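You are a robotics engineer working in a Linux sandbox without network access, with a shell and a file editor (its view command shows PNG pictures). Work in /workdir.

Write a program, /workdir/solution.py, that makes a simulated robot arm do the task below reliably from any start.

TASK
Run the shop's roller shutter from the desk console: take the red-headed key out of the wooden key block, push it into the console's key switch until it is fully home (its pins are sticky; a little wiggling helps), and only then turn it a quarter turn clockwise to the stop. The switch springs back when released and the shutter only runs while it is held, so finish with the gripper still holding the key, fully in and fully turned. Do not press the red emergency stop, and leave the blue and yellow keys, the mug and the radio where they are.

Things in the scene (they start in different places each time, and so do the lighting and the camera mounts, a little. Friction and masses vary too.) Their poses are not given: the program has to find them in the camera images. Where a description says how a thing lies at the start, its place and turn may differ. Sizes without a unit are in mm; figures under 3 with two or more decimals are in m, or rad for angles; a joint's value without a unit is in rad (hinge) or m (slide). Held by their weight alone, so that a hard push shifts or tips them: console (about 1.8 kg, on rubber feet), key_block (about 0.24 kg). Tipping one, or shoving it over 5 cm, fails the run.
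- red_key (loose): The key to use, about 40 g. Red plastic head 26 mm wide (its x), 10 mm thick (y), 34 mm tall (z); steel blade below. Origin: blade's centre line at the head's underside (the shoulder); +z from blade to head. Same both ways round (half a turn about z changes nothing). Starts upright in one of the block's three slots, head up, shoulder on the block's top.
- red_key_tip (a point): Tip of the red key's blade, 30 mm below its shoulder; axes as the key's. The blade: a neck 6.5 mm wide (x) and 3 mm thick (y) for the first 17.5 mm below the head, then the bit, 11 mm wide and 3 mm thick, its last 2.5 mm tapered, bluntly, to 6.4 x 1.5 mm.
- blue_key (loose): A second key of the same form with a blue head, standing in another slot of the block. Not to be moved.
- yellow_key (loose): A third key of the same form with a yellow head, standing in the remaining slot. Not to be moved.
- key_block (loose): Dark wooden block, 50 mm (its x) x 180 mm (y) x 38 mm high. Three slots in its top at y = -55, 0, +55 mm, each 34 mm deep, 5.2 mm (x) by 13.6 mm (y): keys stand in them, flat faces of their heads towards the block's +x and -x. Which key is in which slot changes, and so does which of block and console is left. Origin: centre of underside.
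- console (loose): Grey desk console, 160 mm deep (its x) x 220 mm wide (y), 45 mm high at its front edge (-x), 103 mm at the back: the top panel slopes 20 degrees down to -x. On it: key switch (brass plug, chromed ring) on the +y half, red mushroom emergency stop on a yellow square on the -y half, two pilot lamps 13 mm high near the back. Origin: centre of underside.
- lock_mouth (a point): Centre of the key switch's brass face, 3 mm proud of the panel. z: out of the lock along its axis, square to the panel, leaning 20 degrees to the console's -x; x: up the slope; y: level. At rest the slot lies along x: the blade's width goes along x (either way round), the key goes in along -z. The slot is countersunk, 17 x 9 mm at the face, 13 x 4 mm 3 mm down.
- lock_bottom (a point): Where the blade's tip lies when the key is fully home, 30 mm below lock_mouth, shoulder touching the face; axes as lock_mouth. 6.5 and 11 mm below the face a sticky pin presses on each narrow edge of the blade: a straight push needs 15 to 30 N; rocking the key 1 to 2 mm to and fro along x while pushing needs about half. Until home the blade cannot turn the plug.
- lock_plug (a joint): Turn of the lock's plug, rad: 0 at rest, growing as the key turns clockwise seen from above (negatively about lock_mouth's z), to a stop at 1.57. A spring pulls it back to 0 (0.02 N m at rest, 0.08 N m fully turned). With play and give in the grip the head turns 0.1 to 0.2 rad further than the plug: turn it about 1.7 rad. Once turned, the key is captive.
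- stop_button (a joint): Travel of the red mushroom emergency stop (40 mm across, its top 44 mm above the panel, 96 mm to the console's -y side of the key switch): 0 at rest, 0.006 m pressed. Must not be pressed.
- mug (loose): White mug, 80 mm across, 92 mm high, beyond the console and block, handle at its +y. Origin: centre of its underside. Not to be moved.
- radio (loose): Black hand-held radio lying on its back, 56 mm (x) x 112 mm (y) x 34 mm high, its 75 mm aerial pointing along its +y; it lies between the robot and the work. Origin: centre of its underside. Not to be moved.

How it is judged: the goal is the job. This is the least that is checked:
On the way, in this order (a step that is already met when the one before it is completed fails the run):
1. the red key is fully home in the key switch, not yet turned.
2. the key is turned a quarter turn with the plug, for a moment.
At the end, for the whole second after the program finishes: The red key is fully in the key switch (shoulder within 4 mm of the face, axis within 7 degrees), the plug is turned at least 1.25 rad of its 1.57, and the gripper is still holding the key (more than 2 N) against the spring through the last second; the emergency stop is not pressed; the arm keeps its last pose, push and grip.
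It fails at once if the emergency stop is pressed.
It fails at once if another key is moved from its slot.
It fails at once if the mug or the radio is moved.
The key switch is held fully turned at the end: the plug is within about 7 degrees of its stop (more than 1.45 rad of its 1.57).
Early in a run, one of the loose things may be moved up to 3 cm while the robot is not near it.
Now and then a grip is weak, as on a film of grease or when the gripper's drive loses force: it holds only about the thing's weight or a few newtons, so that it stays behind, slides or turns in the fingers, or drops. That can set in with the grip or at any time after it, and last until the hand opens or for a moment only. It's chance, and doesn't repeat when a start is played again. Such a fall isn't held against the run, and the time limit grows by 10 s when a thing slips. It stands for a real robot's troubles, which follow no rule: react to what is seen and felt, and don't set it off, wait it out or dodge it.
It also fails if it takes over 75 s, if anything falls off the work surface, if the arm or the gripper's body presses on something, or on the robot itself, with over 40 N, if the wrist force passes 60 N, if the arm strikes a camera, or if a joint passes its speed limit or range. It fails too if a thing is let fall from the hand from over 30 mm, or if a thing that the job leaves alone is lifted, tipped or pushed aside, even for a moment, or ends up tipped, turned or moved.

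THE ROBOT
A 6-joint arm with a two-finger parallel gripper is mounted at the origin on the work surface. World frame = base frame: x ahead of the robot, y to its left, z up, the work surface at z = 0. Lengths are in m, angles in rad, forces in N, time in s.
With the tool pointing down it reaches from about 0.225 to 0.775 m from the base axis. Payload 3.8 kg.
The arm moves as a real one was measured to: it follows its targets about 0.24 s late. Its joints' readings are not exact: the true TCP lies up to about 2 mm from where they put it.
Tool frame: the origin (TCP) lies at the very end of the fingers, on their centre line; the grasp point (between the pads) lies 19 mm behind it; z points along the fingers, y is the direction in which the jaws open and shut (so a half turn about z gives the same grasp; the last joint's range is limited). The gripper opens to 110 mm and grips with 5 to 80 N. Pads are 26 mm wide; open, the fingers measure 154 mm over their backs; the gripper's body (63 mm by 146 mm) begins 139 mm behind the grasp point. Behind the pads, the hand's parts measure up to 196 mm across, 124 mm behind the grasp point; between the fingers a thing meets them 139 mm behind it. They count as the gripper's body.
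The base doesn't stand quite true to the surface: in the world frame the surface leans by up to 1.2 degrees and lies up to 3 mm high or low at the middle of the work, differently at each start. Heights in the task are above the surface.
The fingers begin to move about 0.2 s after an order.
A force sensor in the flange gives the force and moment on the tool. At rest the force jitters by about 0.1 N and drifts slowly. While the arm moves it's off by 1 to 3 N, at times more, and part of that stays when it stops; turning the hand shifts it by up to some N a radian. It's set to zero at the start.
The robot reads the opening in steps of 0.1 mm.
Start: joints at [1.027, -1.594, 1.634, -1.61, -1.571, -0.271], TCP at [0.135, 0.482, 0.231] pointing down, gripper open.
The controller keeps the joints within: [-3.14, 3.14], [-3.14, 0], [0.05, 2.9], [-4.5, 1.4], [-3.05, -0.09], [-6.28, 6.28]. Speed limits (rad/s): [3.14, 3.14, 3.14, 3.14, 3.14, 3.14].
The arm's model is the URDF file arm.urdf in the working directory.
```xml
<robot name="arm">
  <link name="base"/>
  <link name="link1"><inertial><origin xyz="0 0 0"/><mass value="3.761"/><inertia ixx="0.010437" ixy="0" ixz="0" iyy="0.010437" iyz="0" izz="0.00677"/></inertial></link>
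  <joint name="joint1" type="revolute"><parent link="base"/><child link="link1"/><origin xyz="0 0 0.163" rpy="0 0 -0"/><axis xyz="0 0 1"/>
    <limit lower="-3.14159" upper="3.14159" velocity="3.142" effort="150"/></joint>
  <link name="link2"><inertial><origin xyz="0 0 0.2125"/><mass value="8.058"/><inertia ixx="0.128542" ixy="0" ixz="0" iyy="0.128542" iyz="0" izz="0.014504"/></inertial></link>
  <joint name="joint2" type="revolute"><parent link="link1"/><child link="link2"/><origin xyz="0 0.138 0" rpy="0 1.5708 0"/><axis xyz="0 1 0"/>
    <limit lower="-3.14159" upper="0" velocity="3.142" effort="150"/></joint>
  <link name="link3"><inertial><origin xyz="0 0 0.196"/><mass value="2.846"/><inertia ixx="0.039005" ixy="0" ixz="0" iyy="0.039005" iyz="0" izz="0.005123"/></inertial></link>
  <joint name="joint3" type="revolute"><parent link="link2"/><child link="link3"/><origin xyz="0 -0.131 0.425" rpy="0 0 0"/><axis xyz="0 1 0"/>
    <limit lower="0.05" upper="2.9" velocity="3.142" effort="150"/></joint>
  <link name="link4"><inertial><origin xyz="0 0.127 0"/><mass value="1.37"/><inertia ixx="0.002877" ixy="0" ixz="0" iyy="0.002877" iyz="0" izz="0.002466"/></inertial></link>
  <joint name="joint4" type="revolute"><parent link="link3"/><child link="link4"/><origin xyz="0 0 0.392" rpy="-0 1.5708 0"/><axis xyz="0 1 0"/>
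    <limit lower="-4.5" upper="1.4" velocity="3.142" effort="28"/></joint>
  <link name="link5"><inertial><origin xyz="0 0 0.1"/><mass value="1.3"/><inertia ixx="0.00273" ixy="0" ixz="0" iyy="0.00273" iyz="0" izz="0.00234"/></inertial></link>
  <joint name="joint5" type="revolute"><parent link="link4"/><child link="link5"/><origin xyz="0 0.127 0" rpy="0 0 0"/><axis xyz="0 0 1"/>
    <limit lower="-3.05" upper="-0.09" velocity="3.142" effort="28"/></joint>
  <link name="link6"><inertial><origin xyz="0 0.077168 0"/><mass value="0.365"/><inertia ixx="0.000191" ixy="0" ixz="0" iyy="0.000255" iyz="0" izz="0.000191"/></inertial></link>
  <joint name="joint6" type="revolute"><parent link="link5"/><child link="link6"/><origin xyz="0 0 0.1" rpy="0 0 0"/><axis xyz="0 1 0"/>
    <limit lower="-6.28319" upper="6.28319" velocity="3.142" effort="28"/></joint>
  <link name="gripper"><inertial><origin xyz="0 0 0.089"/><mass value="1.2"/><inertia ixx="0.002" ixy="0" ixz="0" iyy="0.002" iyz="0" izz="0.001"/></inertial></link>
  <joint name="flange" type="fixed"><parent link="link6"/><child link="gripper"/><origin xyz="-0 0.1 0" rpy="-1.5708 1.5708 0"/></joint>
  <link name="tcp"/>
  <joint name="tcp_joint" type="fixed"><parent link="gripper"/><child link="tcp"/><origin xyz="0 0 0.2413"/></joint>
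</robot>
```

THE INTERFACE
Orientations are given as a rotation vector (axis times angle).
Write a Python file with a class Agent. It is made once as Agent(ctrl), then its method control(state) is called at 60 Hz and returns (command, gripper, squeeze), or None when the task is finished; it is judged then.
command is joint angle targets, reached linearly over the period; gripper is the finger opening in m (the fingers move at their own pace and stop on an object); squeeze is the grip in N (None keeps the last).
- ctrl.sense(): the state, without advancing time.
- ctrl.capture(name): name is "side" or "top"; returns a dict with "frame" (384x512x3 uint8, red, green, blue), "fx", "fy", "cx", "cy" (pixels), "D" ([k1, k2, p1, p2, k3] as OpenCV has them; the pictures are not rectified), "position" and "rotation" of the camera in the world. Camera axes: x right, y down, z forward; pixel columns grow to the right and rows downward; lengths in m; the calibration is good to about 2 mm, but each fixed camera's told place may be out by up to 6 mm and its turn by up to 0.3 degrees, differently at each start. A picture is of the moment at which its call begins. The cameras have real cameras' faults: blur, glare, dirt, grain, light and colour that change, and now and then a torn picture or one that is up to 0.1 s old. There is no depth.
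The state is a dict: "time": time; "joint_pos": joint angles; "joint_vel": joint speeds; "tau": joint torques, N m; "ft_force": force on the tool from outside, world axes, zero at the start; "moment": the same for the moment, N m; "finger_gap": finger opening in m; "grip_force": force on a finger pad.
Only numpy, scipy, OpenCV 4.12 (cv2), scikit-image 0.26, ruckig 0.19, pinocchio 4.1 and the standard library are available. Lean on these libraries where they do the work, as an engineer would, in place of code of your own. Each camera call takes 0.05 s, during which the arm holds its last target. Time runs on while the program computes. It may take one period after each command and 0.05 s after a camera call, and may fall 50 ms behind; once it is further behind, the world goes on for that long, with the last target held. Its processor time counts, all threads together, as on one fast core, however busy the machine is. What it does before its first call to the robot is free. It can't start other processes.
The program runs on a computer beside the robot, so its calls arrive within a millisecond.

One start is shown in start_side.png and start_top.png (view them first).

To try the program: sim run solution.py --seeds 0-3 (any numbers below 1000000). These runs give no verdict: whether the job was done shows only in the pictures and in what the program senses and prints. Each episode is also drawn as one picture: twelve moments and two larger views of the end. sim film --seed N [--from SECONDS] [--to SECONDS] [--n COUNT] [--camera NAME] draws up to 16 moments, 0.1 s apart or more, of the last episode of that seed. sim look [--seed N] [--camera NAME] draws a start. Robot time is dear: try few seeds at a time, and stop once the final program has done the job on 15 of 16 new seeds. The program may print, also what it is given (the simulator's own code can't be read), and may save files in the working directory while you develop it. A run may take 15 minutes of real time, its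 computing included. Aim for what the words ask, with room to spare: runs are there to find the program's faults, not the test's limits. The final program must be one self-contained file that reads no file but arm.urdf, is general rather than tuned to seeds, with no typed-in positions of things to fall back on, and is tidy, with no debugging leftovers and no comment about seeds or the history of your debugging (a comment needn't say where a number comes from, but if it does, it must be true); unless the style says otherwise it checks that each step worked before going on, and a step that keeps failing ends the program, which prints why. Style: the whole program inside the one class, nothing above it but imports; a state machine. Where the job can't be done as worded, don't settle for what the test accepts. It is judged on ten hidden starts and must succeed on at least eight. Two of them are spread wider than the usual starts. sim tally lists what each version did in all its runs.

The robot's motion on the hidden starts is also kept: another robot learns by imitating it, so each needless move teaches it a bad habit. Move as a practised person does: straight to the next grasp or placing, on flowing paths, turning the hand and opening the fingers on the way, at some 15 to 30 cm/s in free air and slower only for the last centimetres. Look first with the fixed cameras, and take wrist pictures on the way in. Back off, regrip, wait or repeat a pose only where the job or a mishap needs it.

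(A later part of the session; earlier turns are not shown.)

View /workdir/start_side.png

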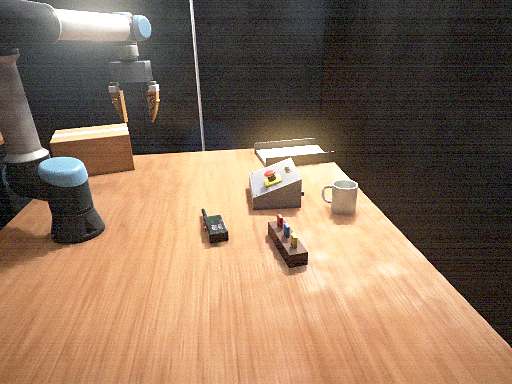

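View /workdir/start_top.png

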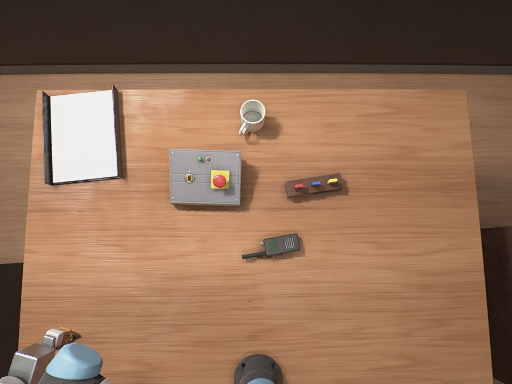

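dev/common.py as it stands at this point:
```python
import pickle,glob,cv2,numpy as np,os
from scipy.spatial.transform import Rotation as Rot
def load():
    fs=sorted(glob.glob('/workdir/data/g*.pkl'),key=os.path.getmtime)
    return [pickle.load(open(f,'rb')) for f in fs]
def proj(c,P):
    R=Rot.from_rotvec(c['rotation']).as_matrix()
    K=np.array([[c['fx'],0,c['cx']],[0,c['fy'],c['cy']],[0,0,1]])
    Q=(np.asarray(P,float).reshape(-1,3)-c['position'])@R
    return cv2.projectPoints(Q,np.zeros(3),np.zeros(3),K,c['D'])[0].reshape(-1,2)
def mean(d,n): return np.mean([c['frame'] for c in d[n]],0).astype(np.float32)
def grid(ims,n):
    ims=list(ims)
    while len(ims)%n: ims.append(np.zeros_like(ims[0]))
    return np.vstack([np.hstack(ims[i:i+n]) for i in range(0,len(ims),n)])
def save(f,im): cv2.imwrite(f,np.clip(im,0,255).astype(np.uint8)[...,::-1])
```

```bash
cd /workdir; cat > dev/vis.py <<'E'
import itertools

import cv2
import numpy as np
from scipy.spatial.transform import Rotation


class V:
    # Scene parameters: each camera's error (shift, turn), the surface (height, two slopes),
    # and x, y, yaw of the console and of the key block.
    PART = {"top": slice(0, 6), "side": slice(6, 12), "surface": slice(12, 15),
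            "console": slice(15, 18), "block": slice(18, 21)}
    SPREAD = np.array(2 * ([0.003] * 3 + [0.0024] * 3) + [0.002, 0.009, 0.009] + [1.0] * 6)
    WORK_MIDDLE = np.array([0.5, 0.0])
    SLOPE = np.radians(20)
    PANEL_R = Rotation.from_rotvec([0, -SLOPE, 0]).as_matrix()
    PANEL_P = np.array([0, 0, 0.074])
    LOCK = np.array([-0.005, 0.048, 0.003])      # panel frame, measured in the pictures
    STOP = np.array([-0.005, -0.048, 0.036])
    BLOCK_TOP, HEAD = 0.038, np.array([0.026, 0.010, 0.034])
    FOOT_R = 0.0755; COL_R=0.059; YH=0.008; YW=0.03

    @staticmethod
    def colour(rgb, name):
        r, g, b = rgb[..., 0], rgb[..., 1], rgb[..., 2]
        if name == "red":
            return np.minimum(r - g, r - 2 * g + b)
        if name == "yellow":
            return np.minimum(2 * g - r - b, r - b)
        if name == "blue":
            return b - r
        if name == "brass":
            return r - b
        if name == "grey":
            return b - 0.3 * r
        return -r

    def body_pose(self, body, theta):
        if body == "base":
            return np.eye(3), np.zeros(3)
        height, sx, sy = theta[self.PART["surface"]]
        x, y, yaw = theta[self.PART[body]] if body != "surface" else (0, 0, 0)
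        c, s = np.cos(yaw), np.sin(yaw)
        lean = cv2.Rodrigues(np.array([sy, -sx, 0.0]))[0]
        z = height + np.dot([sx, sy], [x, y] - self.WORK_MIDDLE)
        return lean @ [[c, -s, 0], [s, c, 0], [0, 0, 1]], np.array([x, y, z])

    def camera_pose(self, shot, theta):
        error = theta[self.PART[shot["name"]]]
        return cv2.Rodrigues(error[3:])[0] @ shot["R"], shot["position"] + error[:3]

    def project(self, shot, theta, points):
        R, p = self.camera_pose(shot, theta)
        local = (points.reshape(-1, 3) - p) @ R
        pixels = cv2.projectPoints(local, np.zeros(3), np.zeros(3), shot["K"], shot["D"])[0]
        return pixels.reshape(*points.shape[:-1], 2)

    def unproject(self, shot, pixels, height):
        R, p = self.camera_pose(shot, self.theta)
        flat = cv2.undistortPoints(np.reshape(pixels, (-1, 1, 2)).astype(float), shot["K"], shot["D"])[:, 0]
        rays = np.c_[flat, np.ones(len(flat))] @ R.T
        h, sx, sy = self.theta[self.PART["surface"]]
        normal = np.array([-sx, -sy, 1])
        return p + rays * ((np.r_[self.WORK_MIDDLE, h + height] - p) @ normal / (rays @ normal))[:, None]

    def prep(self, shot, name):
        shot = dict(shot)
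        shot.update(name=name, image=shot["frame"].astype(np.float32), R=Rotation.from_rotvec(shot["rotation"]).as_matrix(),
                    K=np.array([[shot["fx"], 0, shot["cx"]], [0, shot["fy"], shot["cy"]], [0, 0, 1]]))
        return shot

    def spots(self, shot, name, size, height, count):
        """The strongest spots of a colour and of about a size (pixels): places and strengths."""
        level = self.colour(shot["image"], name)
        level = cv2.GaussianBlur(level, (0, 0), size) - cv2.blur(level, (int(8 * size) + 1,) * 2)
        v, u = np.nonzero((level == cv2.dilate(level, np.ones((7, 7)))) & (level > 4))
        if not len(u):
            return np.zeros((0, 2)), np.zeros(0)
        places = self.unproject(shot, np.c_[u, v], height)[:, :2]
        reach = np.linalg.norm(places, axis=1)
        strength = level[v, u] * (reach > 0.2) * (reach < 0.9) * (places[:, 0] > 0.1)
        best = np.argsort(-strength)[:count]
        return places[best], strength[best]

    def find_block(self, shot):
        names = ("red", "blue", "yellow")
        found = [self.spots(shot, n, 1.3, self.BLOCK_TOP + 0.026, 6) for n in names]
        best, result = 0, None
        for pick in itertools.product(*(range(len(f[1])) for f in found)):
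            places = np.array([f[0][i] for f, i in zip(found, pick)])
            order = np.argsort(places[:, 1])
            a, b, c = places[order]
            misfit = np.hypot(np.linalg.norm(c - a) - 0.11, 2 * np.linalg.norm((a + c) / 2 - b))
            score = np.prod([f[1][i] for f, i in zip(found, pick)]) * np.exp(-0.5 * (misfit / 0.008) ** 2)
            if misfit < 0.02 and score > best:
                best = score
                result = np.r_[places.mean(0), np.arctan2(a[0] - c[0], c[1] - a[1])], [names[i] for i in order]
        return result

    def find_console(self, shot):
        stop = self.PANEL_P + self.PANEL_R @ self.STOP
        places, strength = self.spots(shot, "red", 4, stop[2], 3)
        along = np.linspace(-0.9, 0.9, 12)
        rim = np.r_[[[s, t, 0] for s in (-1, 1) for t in along], [[t, s, 0] for s in (-1, 1) for t in along]]
        rims = np.array([rim * [0.085 + d, 0.11 + d, 0] for d in (-0.008, 0.008)]) @ self.PANEL_R.T + self.PANEL_P
        grey = self.colour(shot["image"], "blue")
        best, result = 0, None
        for place, weight in zip(places, strength):
            for yaw in np.arange(-1.2, 1.2, 0.04):
                R = Rotation.from_rotvec([0, 0, yaw]).as_matrix()
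                origin = np.r_[place, 0] - R @ stop * [1, 1, 0]
                pixels = self.project(shot, self.theta, rims @ R.T + origin).astype(np.float32)
                inside, outside = cv2.remap(grey, pixels, None, cv2.INTER_LINEAR).mean(1)
                if weight * (inside - outside) > best:
                    best, result = weight * (inside - outside), np.r_[origin[:2], yaw]
        return result

    @staticmethod
    def box_edges(corners, eye, creases=False):
        """The edges of a six-faced solid that outline it as seen from eye (corners: 2 x 2 x 2 x 3)."""
        centre, seen = corners.mean((0, 1, 2)), {}
        for axis, end in itertools.product(range(3), range(2)):
            face = corners.take(end, axis)
            normal = np.cross(face[1, 0] - face[0, 0], face[0, 1] - face[0, 0])
            seen[axis, end] = normal @ (face[0, 0] - centre) * (normal @ (eye - face[0, 0])) > 0
        return [corners.take(j, b).take(i, a) for (a, i), (b, j) in itertools.combinations(seen, 2)
                if a != b and (seen[a, i] != seen[b, j] or creases and seen[a, i])]

    def outline(self, body, shot, theta):
        """Short edge pieces of a body: ends, a point inside, the colour inside, expected error in pixels."""
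        R, p = self.body_pose(body, theta)
        eye = (self.camera_pose(shot, theta)[1] - p) @ R
        cube = np.array(list(itertools.product((-1, 1), (-1, 1), (0, 1))), float).reshape(2, 2, 2, 3)
        from_top, pieces = shot["name"] == "top", []

        def add(edges, inside, name, error):
            for a, b in edges:
                cuts = np.linspace(a, b, 2 + int(np.linalg.norm(b - a) / 0.035))
                pieces.extend((s, t, inside, name, error) for s, t in zip(cuts, cuts[1:]))

        def ring(centre, radius, angles=np.linspace(0, 2 * np.pi, 13)):
            return centre + radius * np.c_[np.cos(angles), np.sin(angles), 0 * angles]

        def on_panel(points):
            return points @ self.PANEL_R.T + self.PANEL_P

        if body == "console":
            case = cube * [0.08, 0.11, 1]
            case[..., 2] *= self.PANEL_P[2] + case[..., 0] * np.tan(self.SLOPE)
            if from_top:
                add(itertools.pairwise(case[[0, 0, 1, 1, 0], [0, 1, 1, 0, 0], 1]), self.PANEL_P, "grey", 0.4)
                add(itertools.pairwise(on_panel(ring(self.STOP, 0.02))), on_panel(self.STOP), "red", 0.4)
                add(itertools.pairwise(on_panel(ring(self.LOCK, 0.0125))), on_panel(self.LOCK), "brass", 0.6)
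            else:
                add(self.box_edges(case, eye, creases=True), self.PANEL_P, "any", 0.6)
            plate = on_panel(cube * [self.YW, self.YW, self.YH] + self.STOP * [1, 1, 0])
            if from_top:
                add(self.box_edges(plate, eye), plate.mean((0, 1, 2)), "yellow", 0.5)
        elif body == "block":
            wood = cube * [0.025, 0.09, self.BLOCK_TOP]
            add(self.box_edges(wood, eye), wood.mean((0, 1, 2)), "dark", 0.8)
            for slot, name in enumerate(self.slots):
                head = cube * self.HEAD[[1, 0, 2]] * [0.5, 0.5, 1] + [0, 0.055 * (slot - 1), self.BLOCK_TOP]
                add(self.box_edges(head, eye), head.mean((0, 1, 2)), name, 0.4 if from_top else 0.6)
        elif body == "surface":
            facing = np.arctan2(eye[1], eye[0])
            add(itertools.pairwise(ring(0, self.FOOT_R, facing + np.linspace(-1.5, 1.5, 19))), np.array([0, 0, 0.01]), "dark", 0.4 if from_top else 0.6)
        elif not from_top:
            across = np.cross(eye, [0, 0, 1]) / np.linalg.norm(eye[:2])
            add([(-self.COL_R * across + [0, 0, 0.105], -self.COL_R * across + [0, 0, 0.165])], np.array([0, 0, 0.13]), "dark", 0.5)
        return pieces

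    def measure(self, body, shot, theta, span):
        """Look across each piece of a body's outline for the real edge, up to span pixels away."""
        pieces = self.outline(body, shot, theta)
        if not pieces:
            return None
        local = np.array([piece[:3] for piece in pieces])
        names, error = np.array([piece[3] for piece in pieces]), np.array([piece[4] for piece in pieces])
        R, p = self.body_pose(body, theta)
        a, b, inside = self.project(shot, theta, local @ R.T + p).transpose(1, 0, 2)
        length, middle = np.linalg.norm(b - a, axis=1), (a + b) / 2
        normal = (b - a)[:, ::-1] * [1, -1] / length[:, None]
        normal *= np.sign(np.sum(normal * (middle - inside), 1))[:, None]
        steps = np.arange(-span - 1, span + 1.1, 0.25)
        grid = np.linspace(0.85 * a + 0.15 * b, 0.15 * a + 0.85 * b, 6, axis=1)[:, :, None] + steps[:, None] * normal[:, None, None]
        profile = cv2.remap(shot["image"], grid.reshape(len(a), -1, 2).astype(np.float32), None, cv2.INTER_CUBIC)
        profile = profile.reshape(len(a), 6, -1, 3).mean(1)
        fall = np.linalg.norm(profile[:, :-6] - profile[:, 6:], axis=2)
        for name in set(names) - {"any"}:
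            level = self.colour(profile[names == name], name)
            fall[names == name] = level[:, :-6] - level[:, 6:]
        rows, peak = np.arange(len(a)), fall[:, 1:-1].argmax(1) + 1
        before, at, after = (fall[rows, peak + k] for k in (-1, 0, 1))
        offset = steps[peak + 3] + 0.125 * (before - after) / np.minimum(before - 2 * at + after, -1e-6)
        visible = (length > 2) & np.all((grid >= 0) & (grid <= np.array(shot["image"].shape[1::-1]) - 1), axis=(1, 2, 3))
        good = visible & (at > 8) & (at >= np.maximum(before, after))
        return dict(body=body, shot=shot, points=local[good, :2].mean(1), normal=normal[good], error=error[good], names=names[good],
                    edge=(middle + offset[:, None] * normal)[good], expected=visible.sum())

    def misfit(self, m, theta):
        R, p = self.body_pose(m["body"], theta)
        return np.sum((self.project(m["shot"], theta, m["points"] @ R.T + p) - m["edge"]) * m["normal"], 1) / m["error"]

    def fit(self, theta, bodies, shots, free, spans):
        theta = theta.copy()
        for span in spans:
            found = [self.measure(body, shot, theta, span) for body in bodies for shot in shots]
            found = [m for m in found if m and len(m["points"])]
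            rows = []
            for m in found:
                r, J = self.misfit(m, theta), np.zeros((len(m["points"]), len(theta)))
                for part in {m["shot"]["name"], "surface", m["body"]} & set(free):
                    for i in range(len(theta))[self.PART[part]]:
                        J[:, i] = (self.misfit(m, theta + 1e-5 * np.eye(len(theta))[i]) - r) / 1e-5
                rows.append(np.c_[J, r])
            rows = np.vstack(rows)
            J, r = rows[:, :-1], rows[:, -1]
            prior = np.diag(self.SPREAD ** -2.0)
            pull = np.zeros(len(theta))
            for part in set(free) & {"top", "side", "surface"}:
                pull[self.PART[part]] = theta[self.PART[part]]
            step = np.zeros(len(theta))
            for scale in (2 * span, span, 1.5, 1.5, 1.5):
                weight = 1 / (1 + ((r + J @ step) / scale) ** 2)
                H = J.T * weight @ J + prior
                step = -np.linalg.solve(H, J.T * weight @ r + prior @ pull)
            theta += step
        return theta, np.linalg.inv(H), found

    def survey(self, top, side):
        self.theta = np.zeros(21)
        self.theta[self.PART["block"]], self.slots = self.find_block(top)
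        self.theta[self.PART["console"]] = self.find_console(top)
        self.t0=self.theta.copy()
        th = self.fit(self.theta, ["console", "block"], [top], ["console", "block"], (3, 2))[0]
        self.t1=th.copy()
        th = self.fit(th, ["console", "block", "surface"], [top], self.PART, (5, 2))[0]
        self.theta, self.cov, found = self.fit(th, ["console", "block", "surface", "base"], [top, side], self.PART, (5, 3, 2, 1.5))
        return found
E
cat > dev/t1.py <<'E'
from common import *
from vis import V
import time,collections
np.set_printoptions(precision=1,suppress=True,linewidth=200)
D=load();v=V();ims=collections.defaultdict(list);st=collections.defaultdict(list);T=[]
for d in D:
    top,side=v.prep(d['top'][0],'top'),v.prep(d['side'][0],'side')
    t=time.process_time();found=v.survey(top,side);t=time.process_time()-t
    T.append(v.theta)
    print('%.2f'%t,(v.theta[:15]*1e3),(v.theta-v.t1)[15:]*1e3,(v.t1-v.t0)[15:]*1e3)
    for m in found:
        r=v.misfit(m,v.theta)*m['error']
        for n in set(m['names']): st[m['shot']['name'],m['body'],str(n)]+=list(r[m['names']==n])
        if m['body']=='base': continue
        R,p=v.body_pose(m['body'],v.theta);c=v.project(m['shot'],v.theta,(p+[0,0,.05])[None])[0].round()
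        w=80 if m['body']=='block' else 100; s=480/w
        im=cv2.resize(cv2.getRectSubPix(m['shot']['image'],(w+1,w*3//4+1-(w*3//4)%2),tuple(c)),None,fx=s,fy=s,interpolation=cv2.INTER_CUBIC)
        f=lambda u:tuple(int(x) for x in ((u-c)*s+(np.array(im.shape[1::-1])-1)/2).round())
        for pc in v.outline(m['body'],m['shot'],v.theta):
            a,b=v.project(m['shot'],v.theta,np.array(pc[:2])@R.T+p);cv2.line(im,f(a),f(b),(0,255,0),1)
        for e in m['edge']: cv2.circle(im,f(e),2,(255,0,255),-1)
        ims[m['shot']['name']+m['body']].append(im)
for k,r in st.items(): print(k,len(r),'%.2f %.2f'%(np.median(r),1.48*np.median(np.abs(r-np.median(r)))))
print(np.mean(T,0)*1e3,np.std(T,0)*1e3,np.sqrt(np.diag(v.cov))*1e3,sep='\n')
for k,i in ims.items(): save(f'/tmp/{k}.png',grid(i[:16],4))
E
OMP_NUM_THREADS=1 python dev/t1.py
```

View /tmp/topblock.png

View /tmp/sideblock.png

View /tmp/sidesurface.png

```text
0.27 [ 0.2 -0.9 -3.1 -0.8  0.1  1.   0.9 -0.   1.1 -0.2 -0.1 -1.3  0.9 -2.5 12. ] [-1.  -1.   4.6 -0.5 -0.6 -0.5] [ 1.9  1.9 26.5 -0.5  3.1  8.8]
0.24 [  1.6  -3.4   1.7  -2.5  -0.9   0.2  -0.5   2.7  -0.1   0.5  -0.8   0.2  -0.7 -17.7  -0.6] [ 1.8 -7.2 -2.4  2.6 -5.7 -1. ] [ 2.5  2.6 -8.  -0.  -1.   7.9]
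0.25 [ 1.1  2.3 -4.   2.2 -0.9  0.1 -0.8 -2.7  5.5  1.9  1.7  0.6 -0.7 14.   4.2] [ 2.7  5.7 -0.3  2.6  4.4  0.2] [ 0.3  0.6 10.4  0.3 -0.7  5.2]
0.23 [ 0.3 -1.3  1.4 -0.4  0.3  2.2 -0.2  4.1 -2.2 -2.2  0.4 -2.8  0.4  0.7 18.1] [ 1.4 -1.5  6.2 -0.9 -0.6  5.3] [  3.4   0.6 -13.3   0.2  -1.6  -4.6]
0.24 [  1.9  -1.3   1.4  -1.1  -0.7   1.5   0.1   1.   -1.2  -0.4  -1.1  -1.5  -0.1 -12.3  -2.3] [ 1.8 -2.1  1.8  3.2 -3.  -4.1] [-1.6 -0.9 24.2  1.   0.1 21. ]
0.26 [-0.6 -0.5 -1.5 -1.   0.9  0.8 -2.3 -1.5  0.2 -0.7  1.4  1.3  0.6  4.1 11.1] [-2.  -1.1  2.  -1.5 -0.6  7.4] [ 2.8 -0.9 -8.5 -1.3  0.6 -3.3]
0.23 [  0.6   0.8  -2.6   0.7   0.   -2.2   1.5  -3.7  -0.8  -2.2  -0.8   2.    1.5 -10.6   1.5] [-0.1  0.6 -0.1 -1.4  2.6 -4.3] [  1.   -0.1   8.4   1.4  -0.9 -12.4]
0.22 [ 0.9  1.7  0.5  1.2 -0.2  0.1  2.5  0.2 -0.1 -1.2 -0.2 -2.2 -0.2  4.5 15. ] [1.7 4.1 0.9 0.5 3.7 1.9] [ 0.9 -0.9 -5.4 -0.2  0.6 19.8]
0.23 [ 1.2  1.1 -1.5  1.  -0.3 -1.3  0.9  2.   1.2  1.1 -0.6 -0.1  0.2 -6.6 -0.5] [ 1.3  1.8 -0.5  0.9  2.9  0.6] [ 2.6 -1.4 11.4  0.8  1.6  1.9]
0.24 [ -2.3  -2.4  -1.6  -1.6   2.3   1.3   2.6  -1.8   1.3  -0.1  -1.7  -1.9   0.2 -13.9  -2.9] [-6.  -4.3  1.9 -6.1 -4.2  2.1] [ 2.7  3.1  5.8  0.2 -0.4 20.7]
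0.24 [  0.8  -2.5   0.2  -2.2  -0.4   2.3   2.5  -0.8  -1.   -0.2   0.4  -3.1   0.4  10.4 -10.6] [ 2.1 -4.   4.2  1.4 -5.   6.9] [ 2.7  2.   4.2 -0.2 -0.4 -2. ]
0.23 [ 4.2 -0.6  0.9  0.2 -2.6  0.4  1.5 -0.6 -0.1 -0.8 -0.1 -1.1 -0.4  7.  -4.8] [ 7.7 -0.2  3.5  7.9 -0.5  5.6] [  0.9  -3.3  -3.9   1.1   0.4 -14.7]
0.23 [  1.8  -1.3  -1.1  -1.   -1.3   1.2   0.6  -3.5  -1.4  -2.8  -0.6  -0.3   1.1 -13.    7.4] [ 1.8 -1.9  2.9  3.2 -2.1 -1.2] [  2.   -1.6 -10.    1.2   2.8   8.2]
0.23 [ -2.1  -2.9  -0.4  -1.5   2.8   2.5  -0.8   1.1  -0.   -0.8  -1.6  -1.5   0.2 -17.    3.6] [-5.9 -4.1  3.7 -6.8 -3.8 -1. ] [ 0.8 -0.1 14.2  1.3  0.9 14.6]
('top', 'console', 'brass') 123 0.19 0.22
('top', 'console', 'yellow') 99 0.61 0.45
('top', 'console', 'red') 168 -0.05 0.18
('top', 'console', 'grey') 335 -0.06 0.11
('side', 'console', 'any') 564 -0.08 0.26
('top', 'block', 'yellow') 72 0.36 0.31
('top', 'block', 'blue') 74 0.38 0.24
('top', 'block', 'dark') 197 -0.10 0.38
('top', 'block', 'red') 73 0.41 0.35
('side', 'block', 'yellow') 75 0.40 0.40
('side', 'block', 'blue') 82 0.47 0.30
('side', 'block', 'dark') 258 0.03 0.22
('side', 'block', 'red') 79 0.46 0.38
('top', 'surface', 'dark') 244 0.01 0.16
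('side', 'surface', 'dark') 227 -0.00 0.14
('side', 'base', 'dark') 28 0.47 0.19
[   0.7   -0.8   -0.7   -0.5   -0.1    0.7    0.6   -0.3    0.2   -0.6   -0.3   -0.8    0.2   -3.8    3.7  524.1    4.2  -94.   550.   -27.9 -162. ]
[  1.6   1.7   1.7   1.3   1.3   1.3   1.4   2.2   1.8   1.2   1.    1.5   0.6  10.2   7.9  55.6 201.9 178.2  65.8 197.4 245.2]
[2.1 2.1 2.1 1.7 1.7 1.8 1.8 1.8 2.1 1.8 2.1 1.6 1.7 2.8 2.6 0.9 1.1 3.1 1.  1.3 7.4]
```

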